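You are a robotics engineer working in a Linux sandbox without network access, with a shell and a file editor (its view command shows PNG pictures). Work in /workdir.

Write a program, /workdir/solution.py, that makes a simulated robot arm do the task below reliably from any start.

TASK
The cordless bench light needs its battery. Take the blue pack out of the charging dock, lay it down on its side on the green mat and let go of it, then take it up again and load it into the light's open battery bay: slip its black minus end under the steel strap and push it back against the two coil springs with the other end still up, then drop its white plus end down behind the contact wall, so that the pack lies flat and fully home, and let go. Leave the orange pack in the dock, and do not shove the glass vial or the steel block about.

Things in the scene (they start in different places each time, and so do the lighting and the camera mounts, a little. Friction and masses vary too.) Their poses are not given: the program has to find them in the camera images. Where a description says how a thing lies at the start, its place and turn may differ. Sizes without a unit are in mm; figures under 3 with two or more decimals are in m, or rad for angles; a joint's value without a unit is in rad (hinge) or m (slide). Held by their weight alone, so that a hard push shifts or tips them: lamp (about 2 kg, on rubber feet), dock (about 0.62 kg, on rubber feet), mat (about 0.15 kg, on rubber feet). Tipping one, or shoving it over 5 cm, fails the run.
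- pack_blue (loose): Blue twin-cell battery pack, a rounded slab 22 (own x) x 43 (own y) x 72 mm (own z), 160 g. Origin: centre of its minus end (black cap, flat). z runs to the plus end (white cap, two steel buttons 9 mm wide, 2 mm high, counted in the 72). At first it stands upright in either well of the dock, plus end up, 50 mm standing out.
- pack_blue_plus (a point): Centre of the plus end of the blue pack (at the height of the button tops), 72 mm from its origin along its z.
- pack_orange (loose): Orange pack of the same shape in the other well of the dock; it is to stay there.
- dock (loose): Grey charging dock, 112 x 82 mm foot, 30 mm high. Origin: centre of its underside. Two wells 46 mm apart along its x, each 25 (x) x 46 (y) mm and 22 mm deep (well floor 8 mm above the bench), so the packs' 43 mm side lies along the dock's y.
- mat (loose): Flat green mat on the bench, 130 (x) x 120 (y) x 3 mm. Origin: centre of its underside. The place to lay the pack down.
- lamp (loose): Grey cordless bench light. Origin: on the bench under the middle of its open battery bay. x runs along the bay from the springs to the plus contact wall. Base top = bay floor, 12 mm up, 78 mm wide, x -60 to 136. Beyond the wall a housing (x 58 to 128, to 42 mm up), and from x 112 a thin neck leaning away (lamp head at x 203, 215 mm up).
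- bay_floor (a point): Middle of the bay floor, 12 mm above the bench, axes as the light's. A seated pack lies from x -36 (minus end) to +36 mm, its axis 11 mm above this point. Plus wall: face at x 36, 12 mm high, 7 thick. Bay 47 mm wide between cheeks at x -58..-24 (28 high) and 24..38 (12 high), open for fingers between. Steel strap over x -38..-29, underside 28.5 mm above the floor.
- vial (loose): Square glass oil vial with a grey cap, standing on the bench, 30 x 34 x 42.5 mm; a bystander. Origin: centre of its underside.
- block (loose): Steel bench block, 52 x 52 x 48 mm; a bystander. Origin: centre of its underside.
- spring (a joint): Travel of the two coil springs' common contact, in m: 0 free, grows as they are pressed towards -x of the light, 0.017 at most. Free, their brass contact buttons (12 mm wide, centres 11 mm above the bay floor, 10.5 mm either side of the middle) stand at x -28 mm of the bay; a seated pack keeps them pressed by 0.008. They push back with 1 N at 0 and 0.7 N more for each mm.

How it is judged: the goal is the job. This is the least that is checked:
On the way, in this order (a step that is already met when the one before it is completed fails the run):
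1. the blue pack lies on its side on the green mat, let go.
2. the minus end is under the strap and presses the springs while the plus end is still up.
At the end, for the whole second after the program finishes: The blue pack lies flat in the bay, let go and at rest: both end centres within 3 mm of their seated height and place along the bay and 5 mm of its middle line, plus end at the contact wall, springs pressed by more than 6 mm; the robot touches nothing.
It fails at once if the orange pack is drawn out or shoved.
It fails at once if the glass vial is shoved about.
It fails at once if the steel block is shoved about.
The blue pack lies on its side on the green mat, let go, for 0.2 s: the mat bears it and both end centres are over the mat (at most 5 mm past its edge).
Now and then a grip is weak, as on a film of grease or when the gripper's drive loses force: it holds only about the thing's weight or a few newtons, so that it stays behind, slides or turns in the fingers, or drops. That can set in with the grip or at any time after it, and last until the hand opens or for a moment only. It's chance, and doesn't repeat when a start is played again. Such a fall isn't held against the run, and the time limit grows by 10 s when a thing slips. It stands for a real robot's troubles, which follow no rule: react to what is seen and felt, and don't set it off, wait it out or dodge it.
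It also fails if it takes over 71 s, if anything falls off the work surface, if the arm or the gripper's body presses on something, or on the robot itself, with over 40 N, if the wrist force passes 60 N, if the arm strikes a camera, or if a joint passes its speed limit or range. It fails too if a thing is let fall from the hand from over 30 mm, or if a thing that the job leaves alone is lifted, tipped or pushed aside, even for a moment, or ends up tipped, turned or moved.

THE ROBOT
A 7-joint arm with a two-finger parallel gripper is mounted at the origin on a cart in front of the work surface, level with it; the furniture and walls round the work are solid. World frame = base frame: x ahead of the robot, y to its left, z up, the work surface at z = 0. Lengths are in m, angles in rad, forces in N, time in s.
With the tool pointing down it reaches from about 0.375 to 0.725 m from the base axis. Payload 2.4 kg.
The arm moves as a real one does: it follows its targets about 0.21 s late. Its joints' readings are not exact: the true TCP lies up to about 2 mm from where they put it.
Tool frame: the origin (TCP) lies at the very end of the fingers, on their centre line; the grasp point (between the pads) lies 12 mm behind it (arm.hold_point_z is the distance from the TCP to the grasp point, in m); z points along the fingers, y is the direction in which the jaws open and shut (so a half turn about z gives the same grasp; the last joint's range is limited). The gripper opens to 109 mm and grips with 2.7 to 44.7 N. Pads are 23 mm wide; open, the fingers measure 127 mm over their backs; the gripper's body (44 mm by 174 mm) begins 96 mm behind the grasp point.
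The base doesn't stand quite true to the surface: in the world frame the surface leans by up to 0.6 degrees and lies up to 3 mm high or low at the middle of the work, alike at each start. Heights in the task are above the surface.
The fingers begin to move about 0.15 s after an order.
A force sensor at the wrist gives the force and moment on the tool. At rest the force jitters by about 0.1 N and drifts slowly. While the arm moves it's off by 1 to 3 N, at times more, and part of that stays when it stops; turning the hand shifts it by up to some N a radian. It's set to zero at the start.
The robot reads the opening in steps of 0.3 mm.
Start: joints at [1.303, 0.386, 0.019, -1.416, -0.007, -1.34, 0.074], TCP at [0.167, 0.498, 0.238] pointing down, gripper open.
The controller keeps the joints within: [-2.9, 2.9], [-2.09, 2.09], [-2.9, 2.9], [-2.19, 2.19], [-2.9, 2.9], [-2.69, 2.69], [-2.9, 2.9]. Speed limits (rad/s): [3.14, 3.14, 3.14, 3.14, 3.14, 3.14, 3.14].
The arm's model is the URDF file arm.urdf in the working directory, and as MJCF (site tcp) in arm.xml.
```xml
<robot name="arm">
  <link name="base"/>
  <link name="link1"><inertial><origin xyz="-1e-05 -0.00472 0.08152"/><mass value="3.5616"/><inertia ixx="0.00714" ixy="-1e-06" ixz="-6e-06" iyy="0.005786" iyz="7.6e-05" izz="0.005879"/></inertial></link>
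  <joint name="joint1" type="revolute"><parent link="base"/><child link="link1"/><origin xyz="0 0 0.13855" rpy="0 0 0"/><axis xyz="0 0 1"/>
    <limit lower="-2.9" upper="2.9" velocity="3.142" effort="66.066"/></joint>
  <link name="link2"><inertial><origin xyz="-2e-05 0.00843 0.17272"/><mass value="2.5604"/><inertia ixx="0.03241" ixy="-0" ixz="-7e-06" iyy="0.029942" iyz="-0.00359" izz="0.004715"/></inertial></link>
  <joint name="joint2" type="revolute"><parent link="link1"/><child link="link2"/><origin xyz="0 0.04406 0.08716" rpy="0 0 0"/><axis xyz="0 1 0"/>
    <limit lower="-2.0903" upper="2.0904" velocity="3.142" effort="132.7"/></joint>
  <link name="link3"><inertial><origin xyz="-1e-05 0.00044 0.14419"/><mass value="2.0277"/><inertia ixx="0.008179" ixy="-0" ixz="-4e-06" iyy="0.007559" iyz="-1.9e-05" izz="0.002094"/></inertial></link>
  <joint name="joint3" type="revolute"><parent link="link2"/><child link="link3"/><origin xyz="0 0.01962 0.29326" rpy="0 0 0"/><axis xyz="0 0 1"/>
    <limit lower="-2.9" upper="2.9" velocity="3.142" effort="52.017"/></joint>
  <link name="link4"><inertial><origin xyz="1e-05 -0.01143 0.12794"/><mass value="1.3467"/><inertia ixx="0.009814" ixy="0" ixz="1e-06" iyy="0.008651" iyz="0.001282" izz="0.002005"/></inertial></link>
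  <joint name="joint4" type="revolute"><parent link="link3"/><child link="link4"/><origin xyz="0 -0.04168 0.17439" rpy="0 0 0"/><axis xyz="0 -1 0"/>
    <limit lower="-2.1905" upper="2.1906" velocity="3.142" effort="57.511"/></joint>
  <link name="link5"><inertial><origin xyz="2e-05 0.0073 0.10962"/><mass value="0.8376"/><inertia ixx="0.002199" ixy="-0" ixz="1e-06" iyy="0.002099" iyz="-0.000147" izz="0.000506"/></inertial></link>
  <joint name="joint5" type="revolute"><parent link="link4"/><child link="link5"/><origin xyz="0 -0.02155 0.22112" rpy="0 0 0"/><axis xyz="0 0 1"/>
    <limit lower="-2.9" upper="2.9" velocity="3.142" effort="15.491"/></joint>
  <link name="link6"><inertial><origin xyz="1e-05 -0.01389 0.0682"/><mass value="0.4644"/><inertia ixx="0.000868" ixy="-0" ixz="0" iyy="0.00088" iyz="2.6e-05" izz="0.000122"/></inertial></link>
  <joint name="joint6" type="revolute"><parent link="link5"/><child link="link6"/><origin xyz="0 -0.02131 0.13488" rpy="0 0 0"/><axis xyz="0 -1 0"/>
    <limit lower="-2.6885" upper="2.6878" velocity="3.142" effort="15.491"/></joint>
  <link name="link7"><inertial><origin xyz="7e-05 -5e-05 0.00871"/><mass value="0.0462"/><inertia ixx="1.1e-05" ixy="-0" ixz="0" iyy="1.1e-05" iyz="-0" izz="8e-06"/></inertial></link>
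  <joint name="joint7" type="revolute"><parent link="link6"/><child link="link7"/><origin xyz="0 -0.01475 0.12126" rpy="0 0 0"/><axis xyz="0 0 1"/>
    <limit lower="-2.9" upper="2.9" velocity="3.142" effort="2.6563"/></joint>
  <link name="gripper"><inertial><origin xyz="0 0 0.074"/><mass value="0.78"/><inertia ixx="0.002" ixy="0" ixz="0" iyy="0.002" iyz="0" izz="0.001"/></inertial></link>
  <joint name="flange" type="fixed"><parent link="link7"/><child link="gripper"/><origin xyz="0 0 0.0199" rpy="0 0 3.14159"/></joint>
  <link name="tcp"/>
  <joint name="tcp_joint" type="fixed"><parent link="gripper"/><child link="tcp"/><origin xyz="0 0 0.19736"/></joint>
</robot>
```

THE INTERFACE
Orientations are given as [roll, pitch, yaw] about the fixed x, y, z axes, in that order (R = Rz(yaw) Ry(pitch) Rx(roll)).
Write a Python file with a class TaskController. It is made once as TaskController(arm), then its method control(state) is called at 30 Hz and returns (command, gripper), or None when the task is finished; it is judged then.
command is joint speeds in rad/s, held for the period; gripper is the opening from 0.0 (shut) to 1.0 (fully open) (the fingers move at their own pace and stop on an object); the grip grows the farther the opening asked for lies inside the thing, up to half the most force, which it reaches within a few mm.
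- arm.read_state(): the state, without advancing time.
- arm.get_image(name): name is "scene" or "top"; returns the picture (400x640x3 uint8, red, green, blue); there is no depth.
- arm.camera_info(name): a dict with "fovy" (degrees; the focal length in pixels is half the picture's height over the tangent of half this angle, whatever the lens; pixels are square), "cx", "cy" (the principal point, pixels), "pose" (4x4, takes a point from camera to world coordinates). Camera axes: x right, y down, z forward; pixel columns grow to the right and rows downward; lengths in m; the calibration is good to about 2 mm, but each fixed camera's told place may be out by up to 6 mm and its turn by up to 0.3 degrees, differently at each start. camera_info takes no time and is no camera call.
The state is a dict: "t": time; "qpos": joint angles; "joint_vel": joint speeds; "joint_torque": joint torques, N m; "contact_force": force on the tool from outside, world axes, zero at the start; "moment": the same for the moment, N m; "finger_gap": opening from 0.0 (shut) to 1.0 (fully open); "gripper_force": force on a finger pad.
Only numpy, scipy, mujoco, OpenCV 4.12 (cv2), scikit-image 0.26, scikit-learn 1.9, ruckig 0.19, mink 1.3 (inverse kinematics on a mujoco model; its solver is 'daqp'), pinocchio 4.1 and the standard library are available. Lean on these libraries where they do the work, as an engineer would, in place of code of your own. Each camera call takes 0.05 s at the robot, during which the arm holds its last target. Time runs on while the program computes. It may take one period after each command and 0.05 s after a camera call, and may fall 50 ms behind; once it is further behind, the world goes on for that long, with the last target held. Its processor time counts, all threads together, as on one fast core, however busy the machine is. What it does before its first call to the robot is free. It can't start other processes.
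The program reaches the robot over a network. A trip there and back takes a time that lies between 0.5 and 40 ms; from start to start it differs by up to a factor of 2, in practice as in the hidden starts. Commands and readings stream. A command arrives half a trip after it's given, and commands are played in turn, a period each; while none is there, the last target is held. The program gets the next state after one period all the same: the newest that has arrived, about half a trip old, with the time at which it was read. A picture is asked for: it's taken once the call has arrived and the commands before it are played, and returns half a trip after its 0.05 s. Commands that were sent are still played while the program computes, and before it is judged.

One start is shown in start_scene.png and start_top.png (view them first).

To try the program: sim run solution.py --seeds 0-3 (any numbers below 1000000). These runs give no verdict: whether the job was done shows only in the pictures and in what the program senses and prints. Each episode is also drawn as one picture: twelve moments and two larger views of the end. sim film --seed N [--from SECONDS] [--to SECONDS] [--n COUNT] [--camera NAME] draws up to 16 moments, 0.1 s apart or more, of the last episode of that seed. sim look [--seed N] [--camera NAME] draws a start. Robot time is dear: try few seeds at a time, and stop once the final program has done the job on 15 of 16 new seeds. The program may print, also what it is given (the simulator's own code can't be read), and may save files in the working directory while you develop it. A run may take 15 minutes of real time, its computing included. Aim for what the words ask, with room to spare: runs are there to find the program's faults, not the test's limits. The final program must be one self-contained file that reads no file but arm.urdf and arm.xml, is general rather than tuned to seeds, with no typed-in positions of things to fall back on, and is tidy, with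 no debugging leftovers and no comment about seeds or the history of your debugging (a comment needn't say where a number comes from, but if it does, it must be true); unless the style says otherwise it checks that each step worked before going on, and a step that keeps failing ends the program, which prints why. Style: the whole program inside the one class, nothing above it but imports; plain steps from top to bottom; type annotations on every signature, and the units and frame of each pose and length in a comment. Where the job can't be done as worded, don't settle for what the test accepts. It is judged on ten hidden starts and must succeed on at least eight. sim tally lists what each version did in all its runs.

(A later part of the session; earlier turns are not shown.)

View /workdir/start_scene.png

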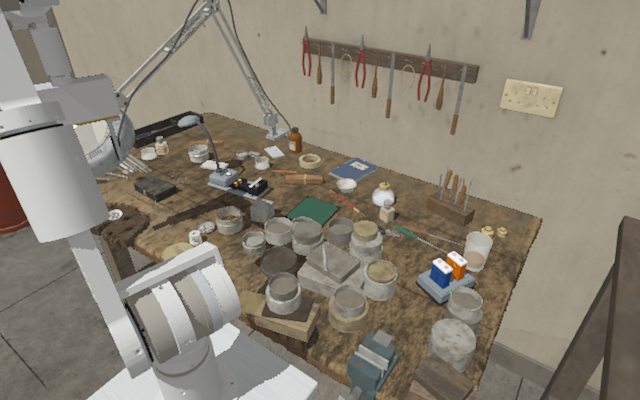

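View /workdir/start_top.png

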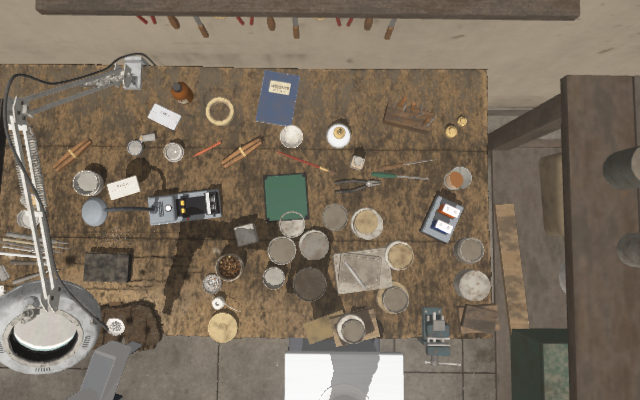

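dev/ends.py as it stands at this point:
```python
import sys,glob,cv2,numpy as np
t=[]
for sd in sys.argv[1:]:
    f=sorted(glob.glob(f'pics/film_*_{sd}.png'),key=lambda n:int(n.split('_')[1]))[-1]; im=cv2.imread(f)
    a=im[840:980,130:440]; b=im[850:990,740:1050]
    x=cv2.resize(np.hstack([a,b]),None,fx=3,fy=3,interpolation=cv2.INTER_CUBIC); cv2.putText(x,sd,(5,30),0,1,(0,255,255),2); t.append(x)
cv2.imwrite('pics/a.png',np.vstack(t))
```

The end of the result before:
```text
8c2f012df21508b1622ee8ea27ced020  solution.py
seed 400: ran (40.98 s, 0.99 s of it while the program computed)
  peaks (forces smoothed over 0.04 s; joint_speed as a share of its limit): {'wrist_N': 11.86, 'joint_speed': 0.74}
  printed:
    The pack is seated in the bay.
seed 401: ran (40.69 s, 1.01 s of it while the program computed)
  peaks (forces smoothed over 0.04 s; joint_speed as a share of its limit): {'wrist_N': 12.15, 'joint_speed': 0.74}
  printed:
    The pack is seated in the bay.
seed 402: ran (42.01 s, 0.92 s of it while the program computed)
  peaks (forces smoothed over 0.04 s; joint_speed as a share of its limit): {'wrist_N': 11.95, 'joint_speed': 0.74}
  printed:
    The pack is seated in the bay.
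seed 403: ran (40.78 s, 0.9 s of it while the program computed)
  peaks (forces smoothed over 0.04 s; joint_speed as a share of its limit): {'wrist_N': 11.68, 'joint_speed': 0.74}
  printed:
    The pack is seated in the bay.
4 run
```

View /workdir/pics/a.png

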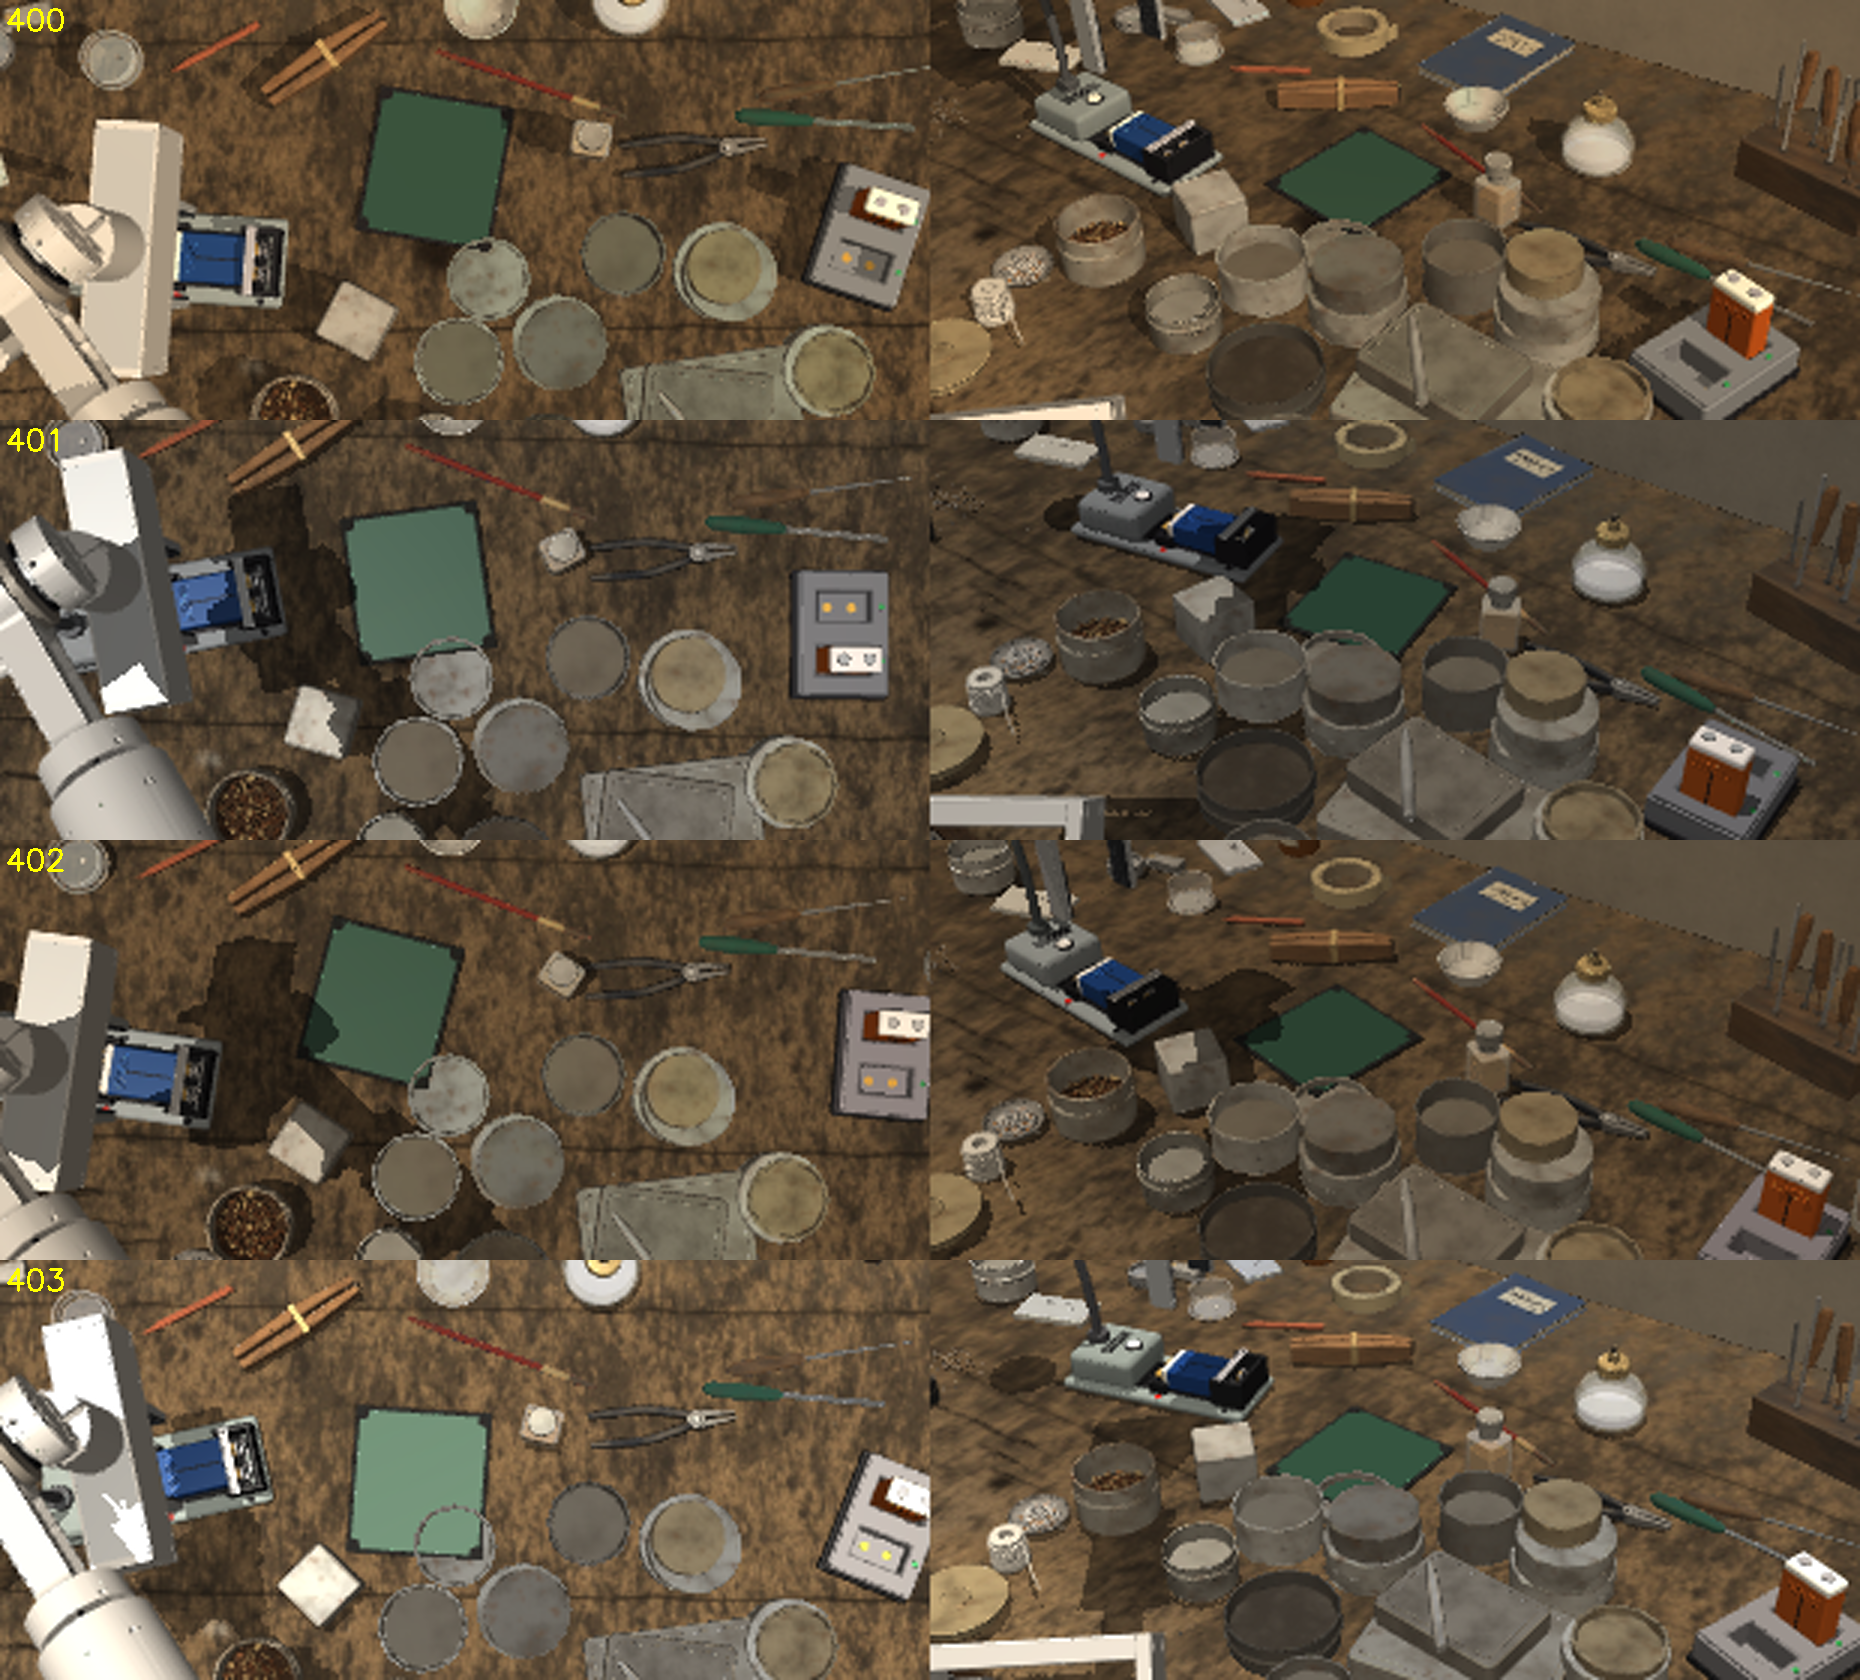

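```bash
cd /workdir && sim run solution.py --seeds 404-407 | grep -v drawn; python dev/ends.py 404 405 406 407
```

View /workdir/pics/a.png

```text
seed 404: ran (41.53 s, 0.9 s of it while the program computed)
  peaks (forces smoothed over 0.04 s; joint_speed as a share of its limit): {'wrist_N': 11.37, 'joint_speed': 0.75}
  printed:
    The pack is seated in the bay.
seed 405: ran (40.1 s, 0.91 s of it while the program computed)
  peaks (forces smoothed over 0.04 s; joint_speed as a share of its limit): {'wrist_N': 12.62, 'joint_speed': 0.74}
  printed:
    The pack is seated in the bay.
seed 406: ran (40.6 s, 0.81 s of it while the program computed)
  peaks (forces smoothed over 0.04 s; joint_speed as a share of its limit): {'wrist_N': 12.77, 'joint_speed': 0.74}
  printed:
    The pack is seated in the bay.
seed 407: ran (41.64 s, 0.95 s of it while the program computed)
  peaks (forces smoothed over 0.04 s; joint_speed as a share of its limit): {'wrist_N': 11.22, 'joint_speed': 0.74}
  printed:
    The pack is seated in the bay.
4 run
```

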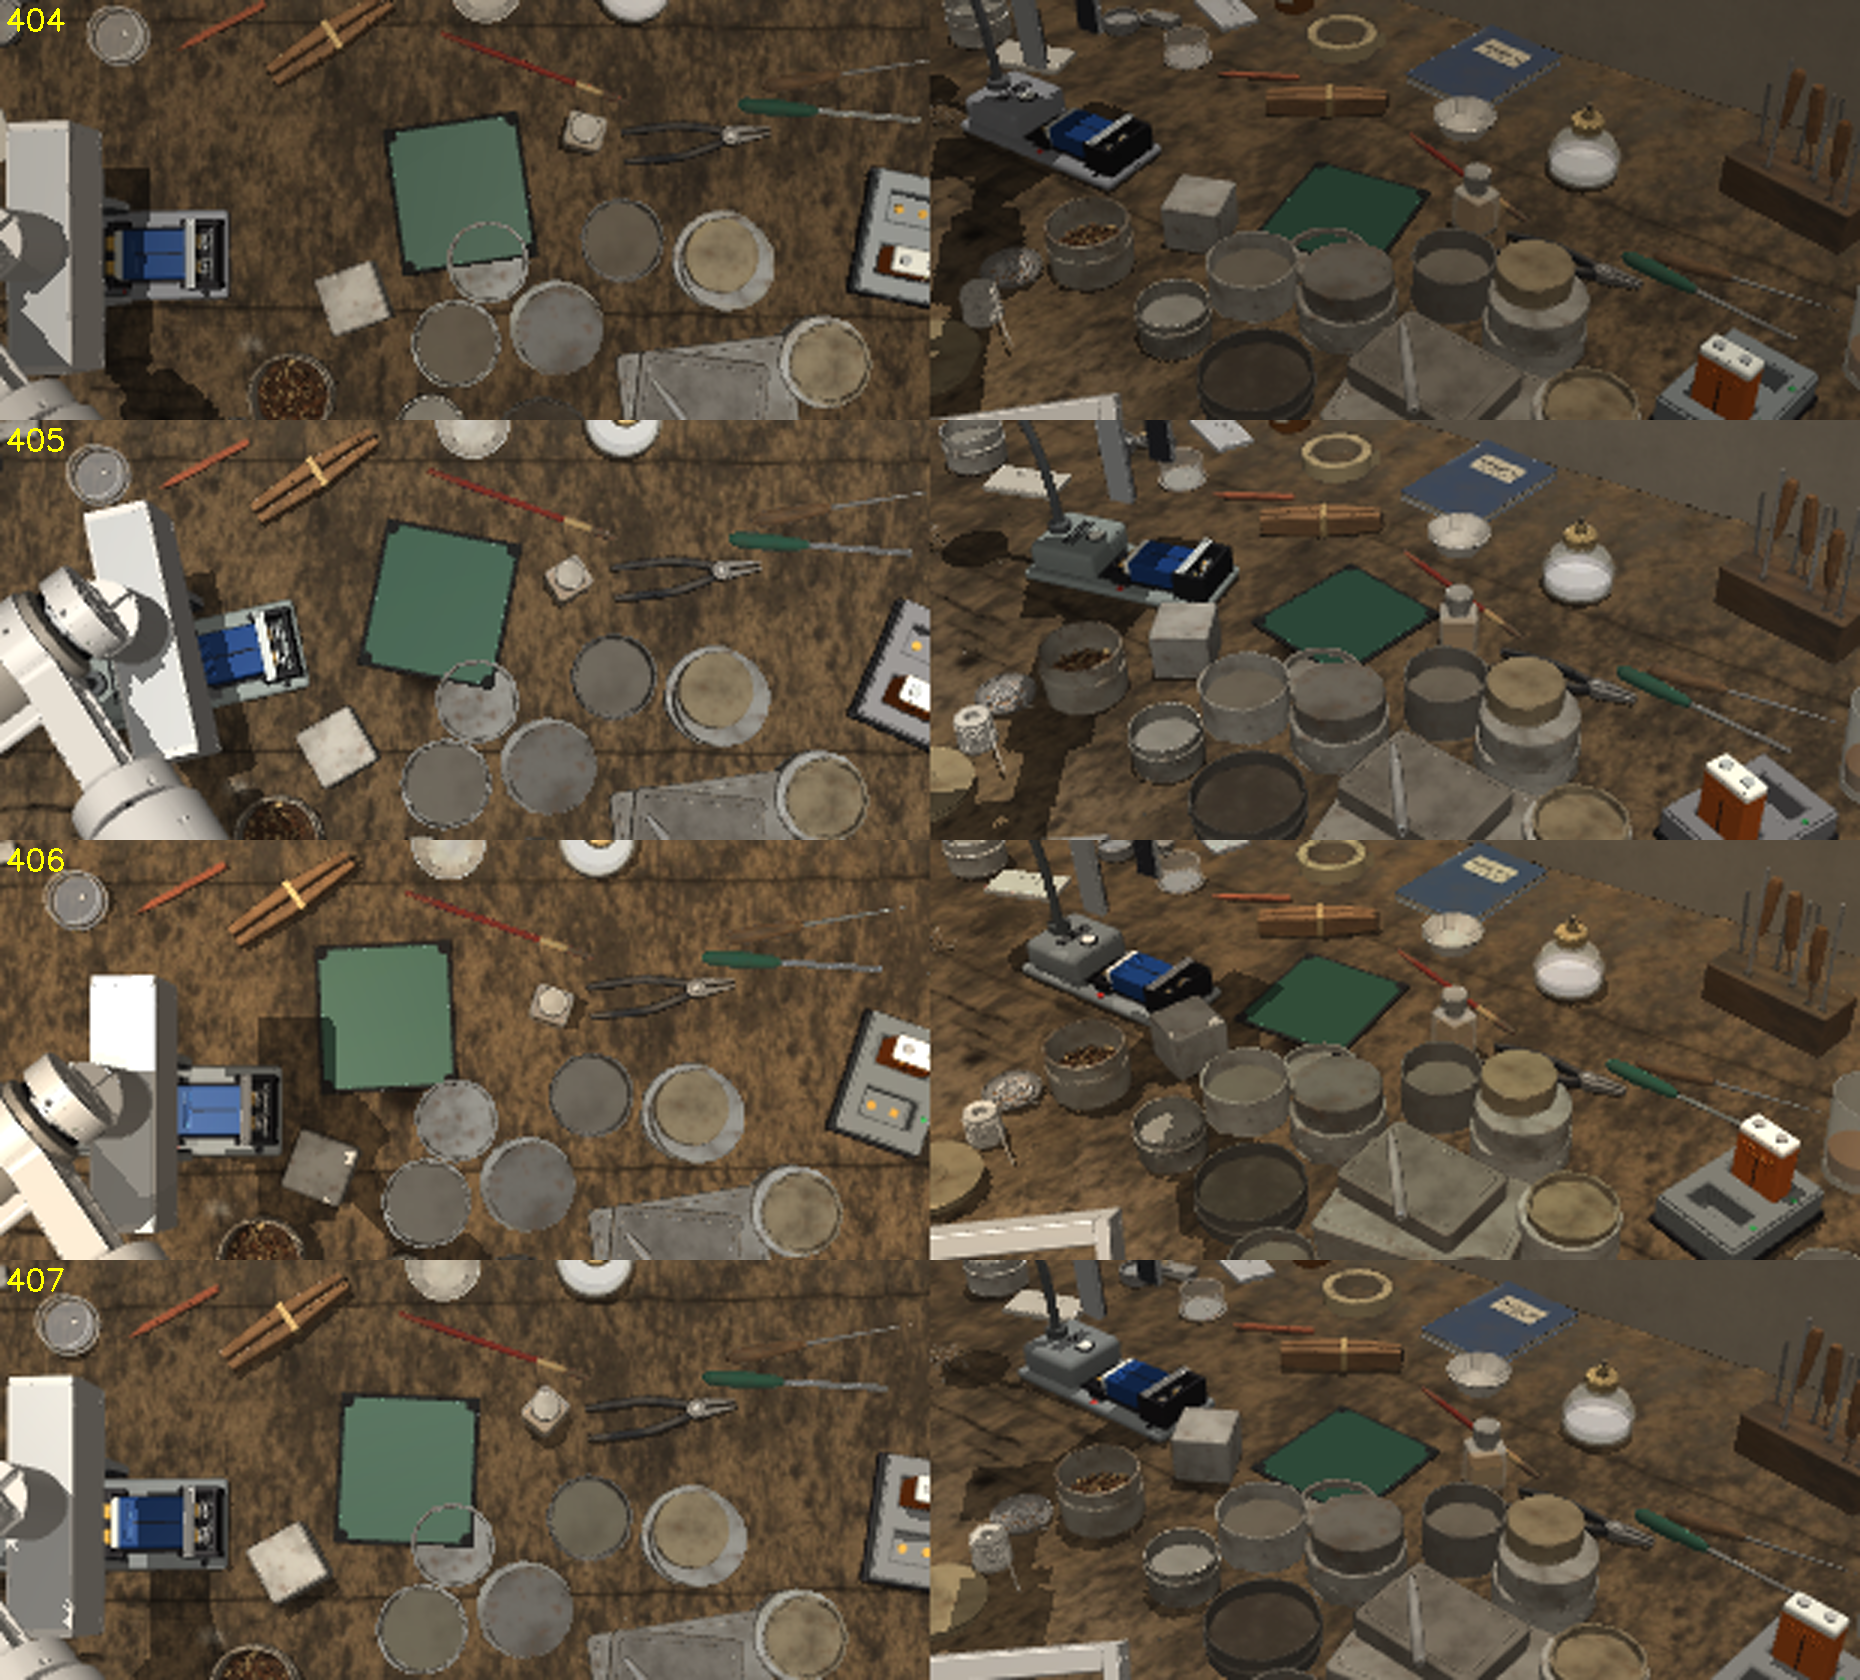

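```bash
cd /workdir && sim run solution.py --seeds 408-411 | grep -v drawn; python dev/ends.py 408 409 410 411
```

View /workdir/pics/a.png

```text
seed 408: ran (41.6 s, 0.95 s of it while the program computed)
  peaks (forces smoothed over 0.04 s; joint_speed as a share of its limit): {'wrist_N': 11.62, 'joint_speed': 0.74}
  printed:
    The pack is seated in the bay.
seed 409: ran (45.43 s, 0.81 s of it while the program computed)
  peaks (forces smoothed over 0.04 s; joint_speed as a share of its limit): {'wrist_N': 15.01, 'joint_speed': 0.74}
  printed:
    The plus end was not felt to go down behind the wall.
    The pack is seated in the bay.
seed 410: ran (41.43 s, 0.78 s of it while the program computed)
  peaks (forces smoothed over 0.04 s; joint_speed as a share of its limit): {'wrist_N': 10.89, 'joint_speed': 0.74}
  printed:
    The pack is seated in the bay.
seed 411: ran (41.16 s, 0.93 s of it while the program computed)
  peaks (forces smoothed over 0.04 s; joint_speed as a share of its limit): {'wrist_N': 11.96, 'joint_speed': 0.74}
  printed:
    The pack is seated in the bay.
4 run
```

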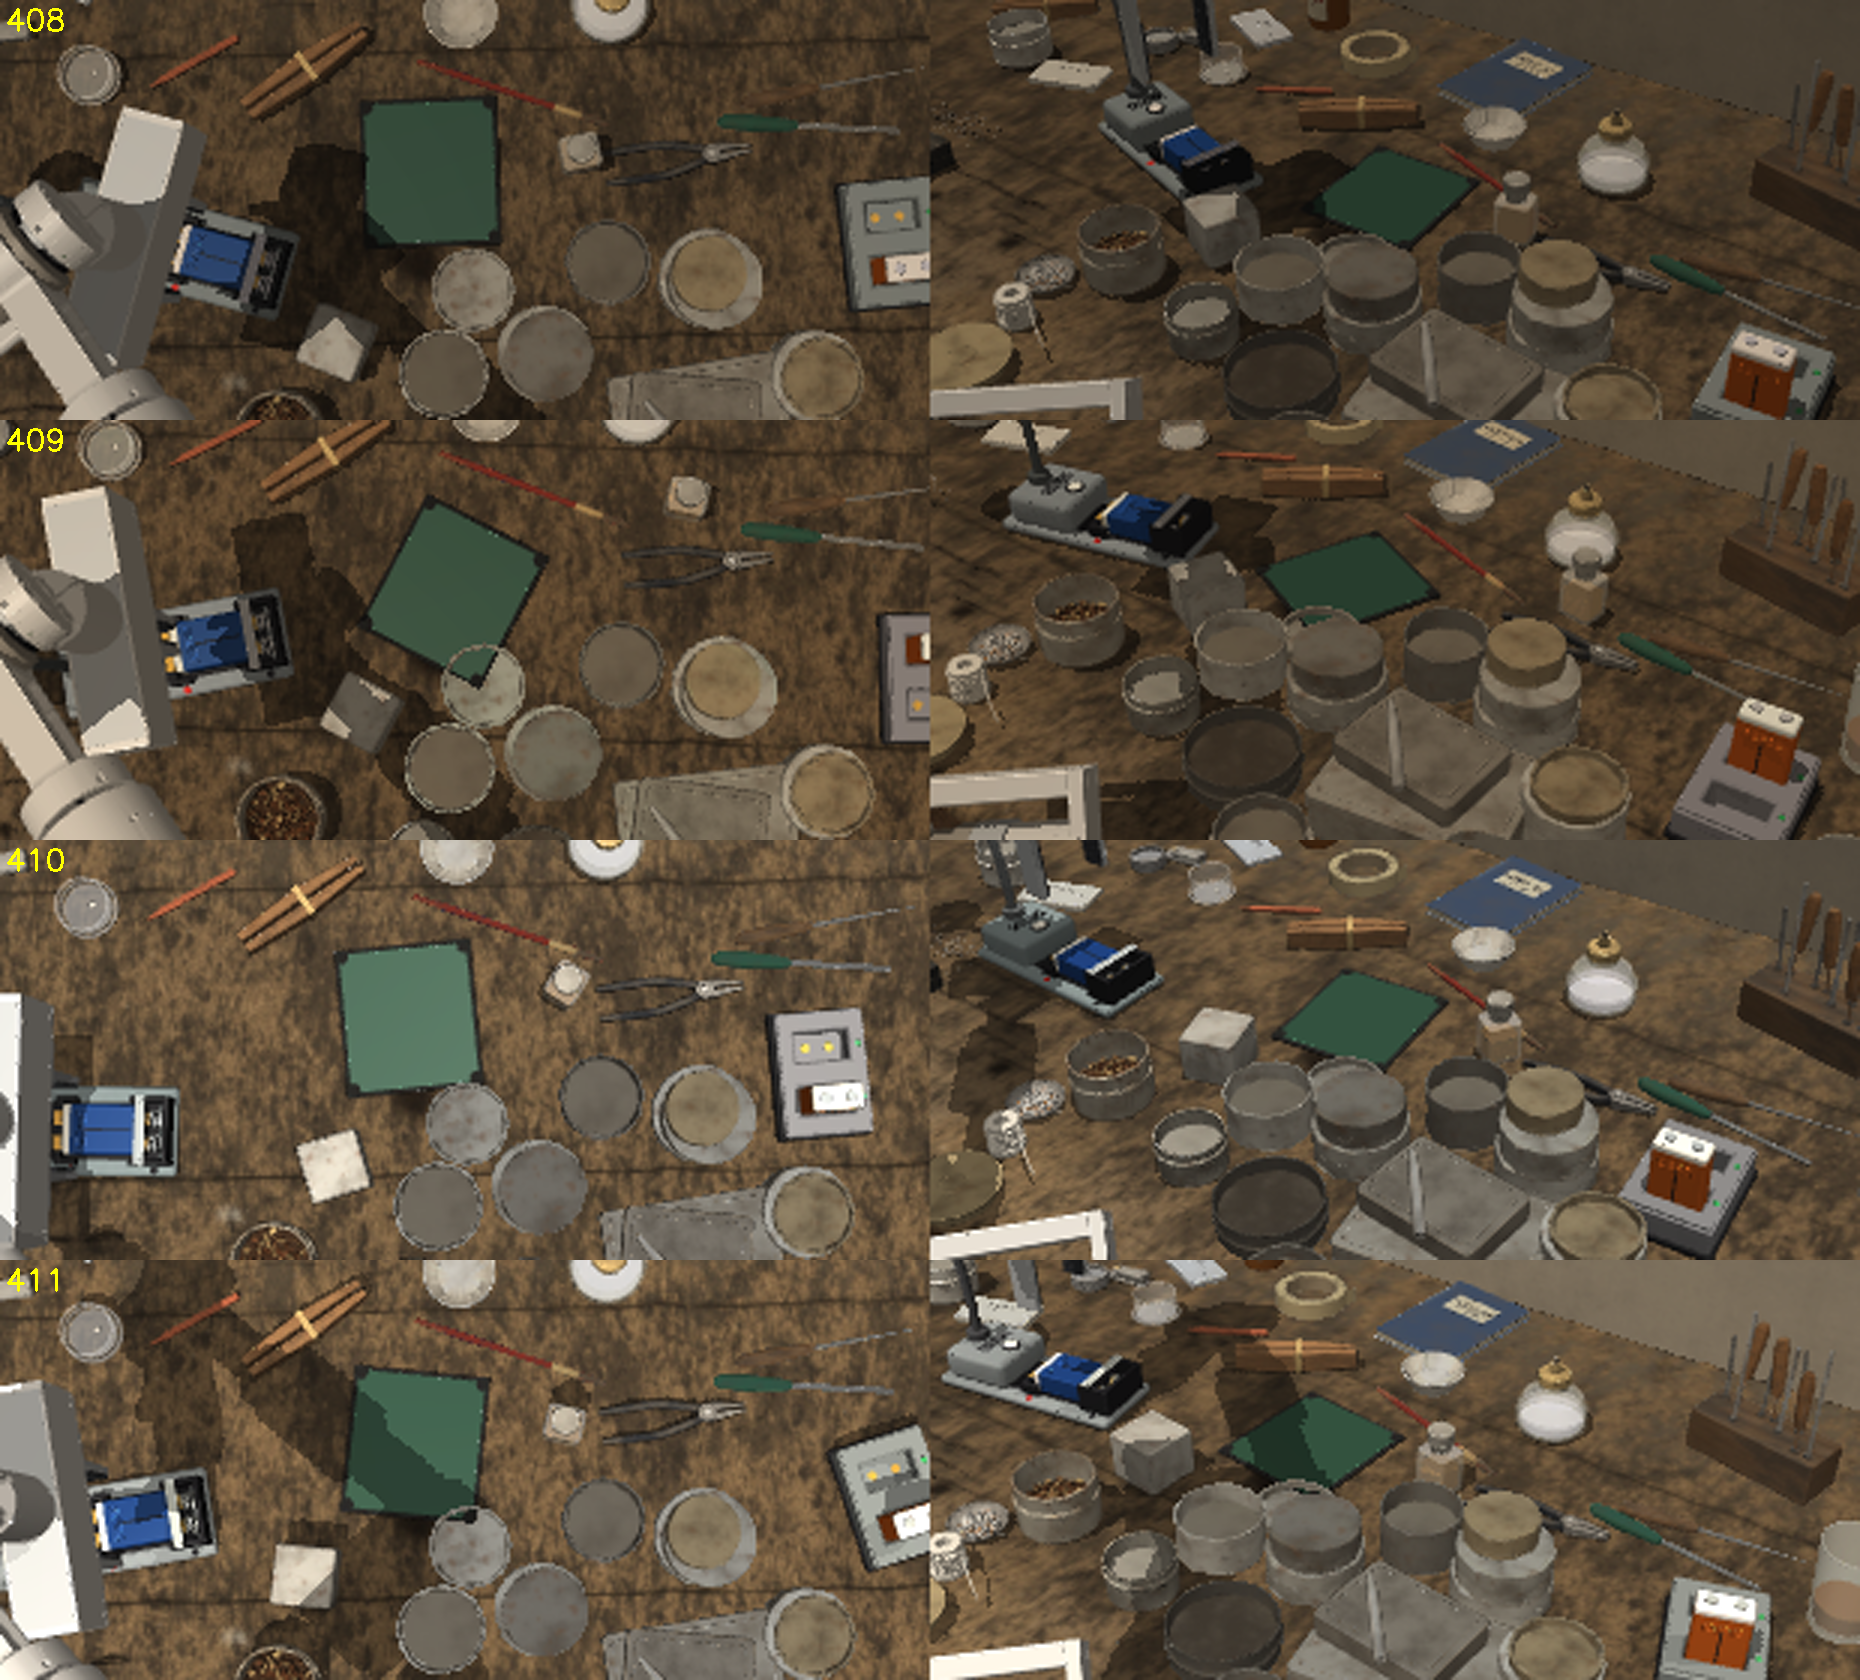

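```bash
cd /workdir && sim run solution.py --seeds 412-415 | grep -v drawn; python dev/ends.py 412 413 414 415; sim tally; md5sum solution.py
```

View /workdir/pics/a.png

```text
seed 412: ran (41.17 s, 0.81 s of it while the program computed)
  peaks (forces smoothed over 0.04 s; joint_speed as a share of its limit): {'wrist_N': 11.23, 'joint_speed': 0.74}
  printed:
    The pack is seated in the bay.
seed 413: ran (41.44 s, 0.92 s of it while the program computed)
  peaks (forces smoothed over 0.04 s; joint_speed as a share of its limit): {'wrist_N': 11.77, 'joint_speed': 0.74}
  printed:
    The pack is seated in the bay.
seed 414: ran (58.05 s, 2.06 s of it while the program computed)
  peaks (forces smoothed over 0.04 s; joint_speed as a share of its limit): {'wrist_N': 11.94, 'joint_speed': 0.74}
  printed:
    The pack did not come along.
    The pack did not come along.
    The pack is seated in the bay.
seed 415: ran (39.98 s, 0.98 s of it while the program computed)
  peaks (forces smoothed over 0.04 s; joint_speed as a share of its limit): {'wrist_N': 11.49, 'joint_speed': 0.74}
  printed:
    The pack is seated in the bay.
4 run
versions 1-9: 21 runs
version 10, dev/logged.py: 1 runs, on seeds 8; peak wrist force 21 N, highest fall 36 mm, largest shift of a thing to be left alone 4 mm
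version 11, dev/logged.py: 1 runs, on seeds 8; peak wrist force 12 N, highest fall 34 mm, largest shift of a thing to be left alone 0 mm
version 12, dev/logged.py: 1 runs, on seeds 9; peak wrist force 11 N, highest fall 15 mm, largest shift of a thing to be left alone 0 mm
version 13, dev/logged.py: 1 runs, on seeds 10; peak wrist force 10 N, highest fall 8 mm, largest shift of a thing to be left alone 0 mm
version 14, solution.py: 12 runs, on seeds 100-111; peak wrist force 12 N, highest fall 0 mm, largest shift of a thing to be left alone 0 mm
version 15, dev/logged.py: 4 runs, on seeds 109,234,238,242; peak wrist force 14 N, highest fall 0 mm, largest shift of a thing to be left alone 0 mm
version 16, dev/logged.py: 2 runs, on seeds 238,242; peak wrist force 13 N, highest fall 0 mm, largest shift of a thing to be left alone 0 mm
version 17, dev/logged.py: 1 runs, on seeds 246; peak wrist force 10 N, highest fall 0 mm, largest shift of a thing to be left alone 0 mm
version 18, dev/logged.py: 2 runs, on seeds 242,246; peak wrist force 14 N, highest fall 0 mm, largest shift of a thing to be left alone 0 mm
version 19, dev/logged.py: 1 runs, on seeds 242; peak wrist force 11 N, highest fall 0 mm, largest shift of a thing to be left alone 0 mm
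version 20, solution.py: 4 runs, on seeds 300-303; peak wrist force 12 N, highest fall 0 mm, largest shift of a thing to be left alone 0 mm
version 21, solution.py as it stands: 16 runs, on seeds 400-415; peak wrist force 15 N, highest fall 0 mm, largest shift of a thing to be left alone 0 mm
8c2f012df21508b1622ee8ea27ced020  solution.py
```

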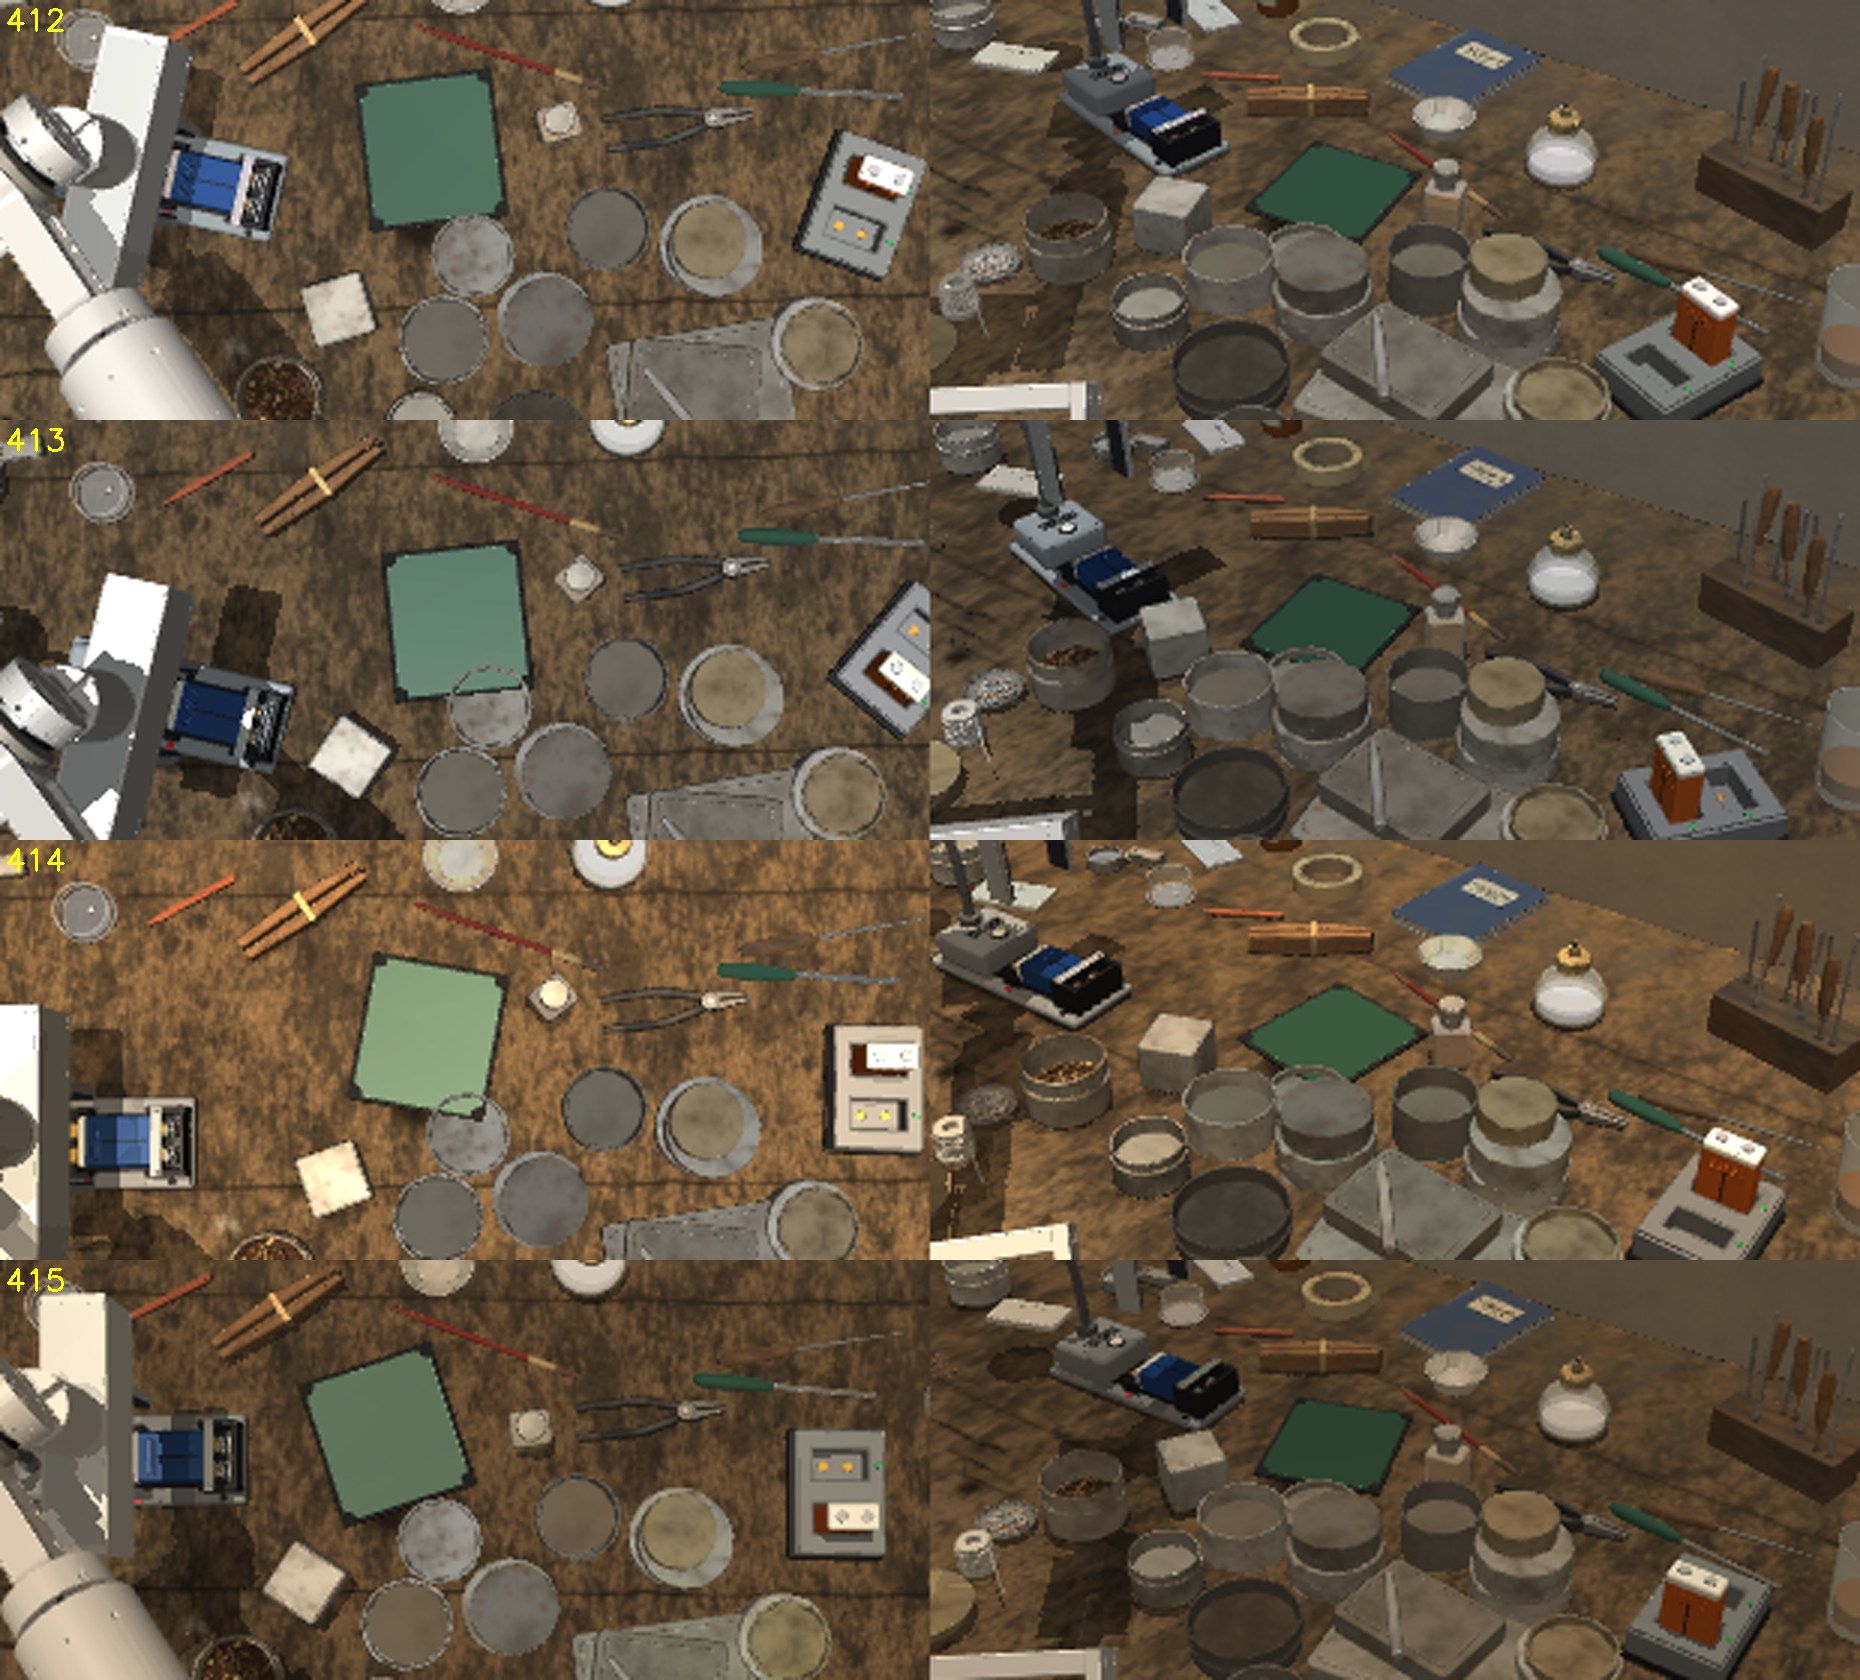

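```bash
cd /workdir && sim film --seed 414 --from 6.5 --to 44 --n 16; grep -n -i -E "seed|debug|todo|pickle|open\(" solution.py; wc -l solution.py; python - <<'E'
import ast
src=open('solution.py').read(); t=ast.parse(src)
print({type(n).__name__ for n in t.body[:-1]}, type(t.body[-1]).__name__)
for n in ast.walk(t):
    if isinstance(n,ast.FunctionDef) and (n.returns is None or any(a.annotation is None and a.arg!='self' for a in n.args.args) or (src.count(n.name)<2 and n.name not in('__init__','control'))): print('check',n.name)
E
```

```text
picture: /workdir/pics/part_5_414.png
1025:    def _solve(self, pose: np.ndarray, seed: np.ndarray, posture: np.ndarray,
1027:        """Joint angles near the seed for a TCP pose, with the elbow drawn towards a posture."""
1028:        self.config.update(seed)
1040:        seed = np.array([np.arctan2(wrist[1], wrist[0]), 0.7, 0, -1.3, 0, -1.14, 0])
1041:        spin = self._tool(seed)[:3, :3].T @ pose[:3, :3]
1042:        seed[6] = np.arctan2(spin[1, 0] - spin[0, 1], spin[0, 0] + spin[1, 1])
1043:        joints = self._solve(pose, seed, np.zeros(7), 25)
1113 solution.py
{'Import', 'ImportFrom'} ClassDef
```

View /workdir/pics/part_5_414.png

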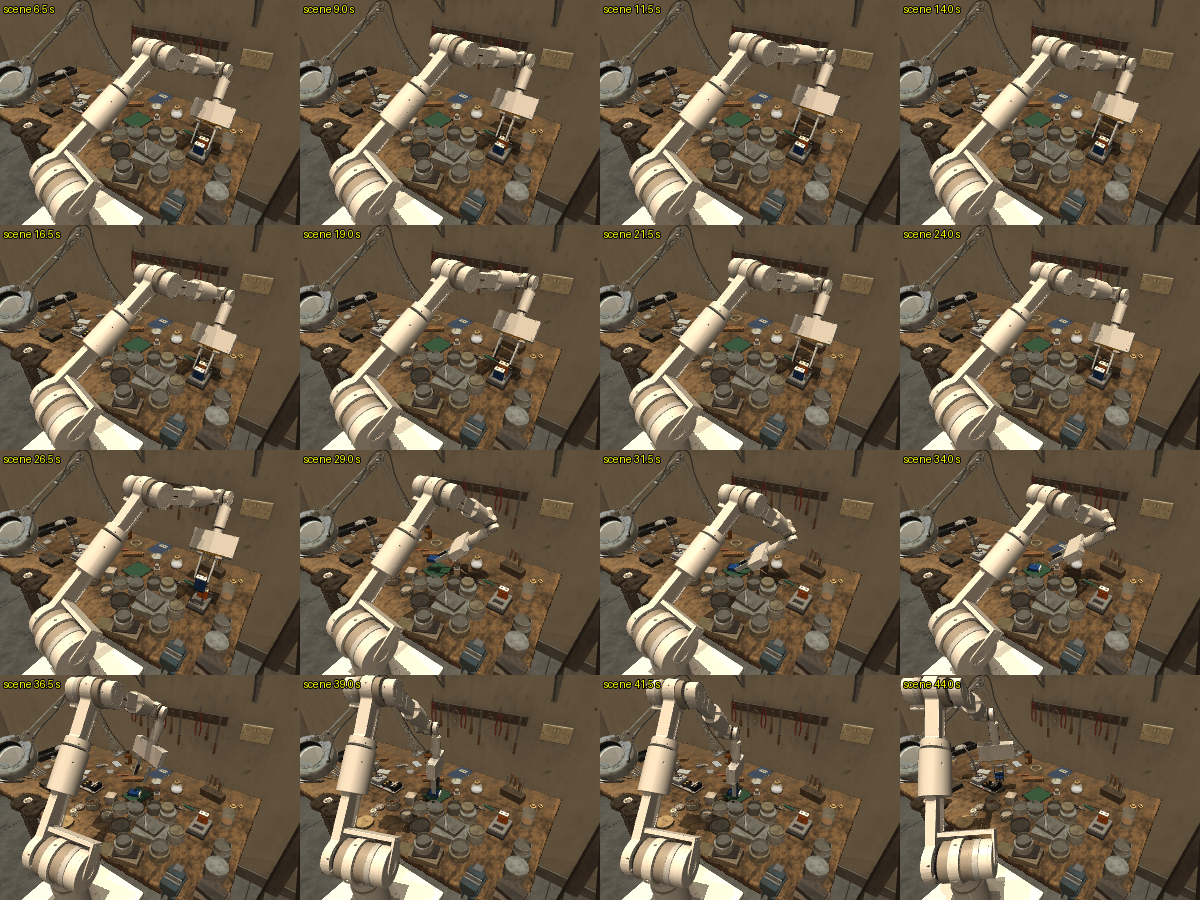

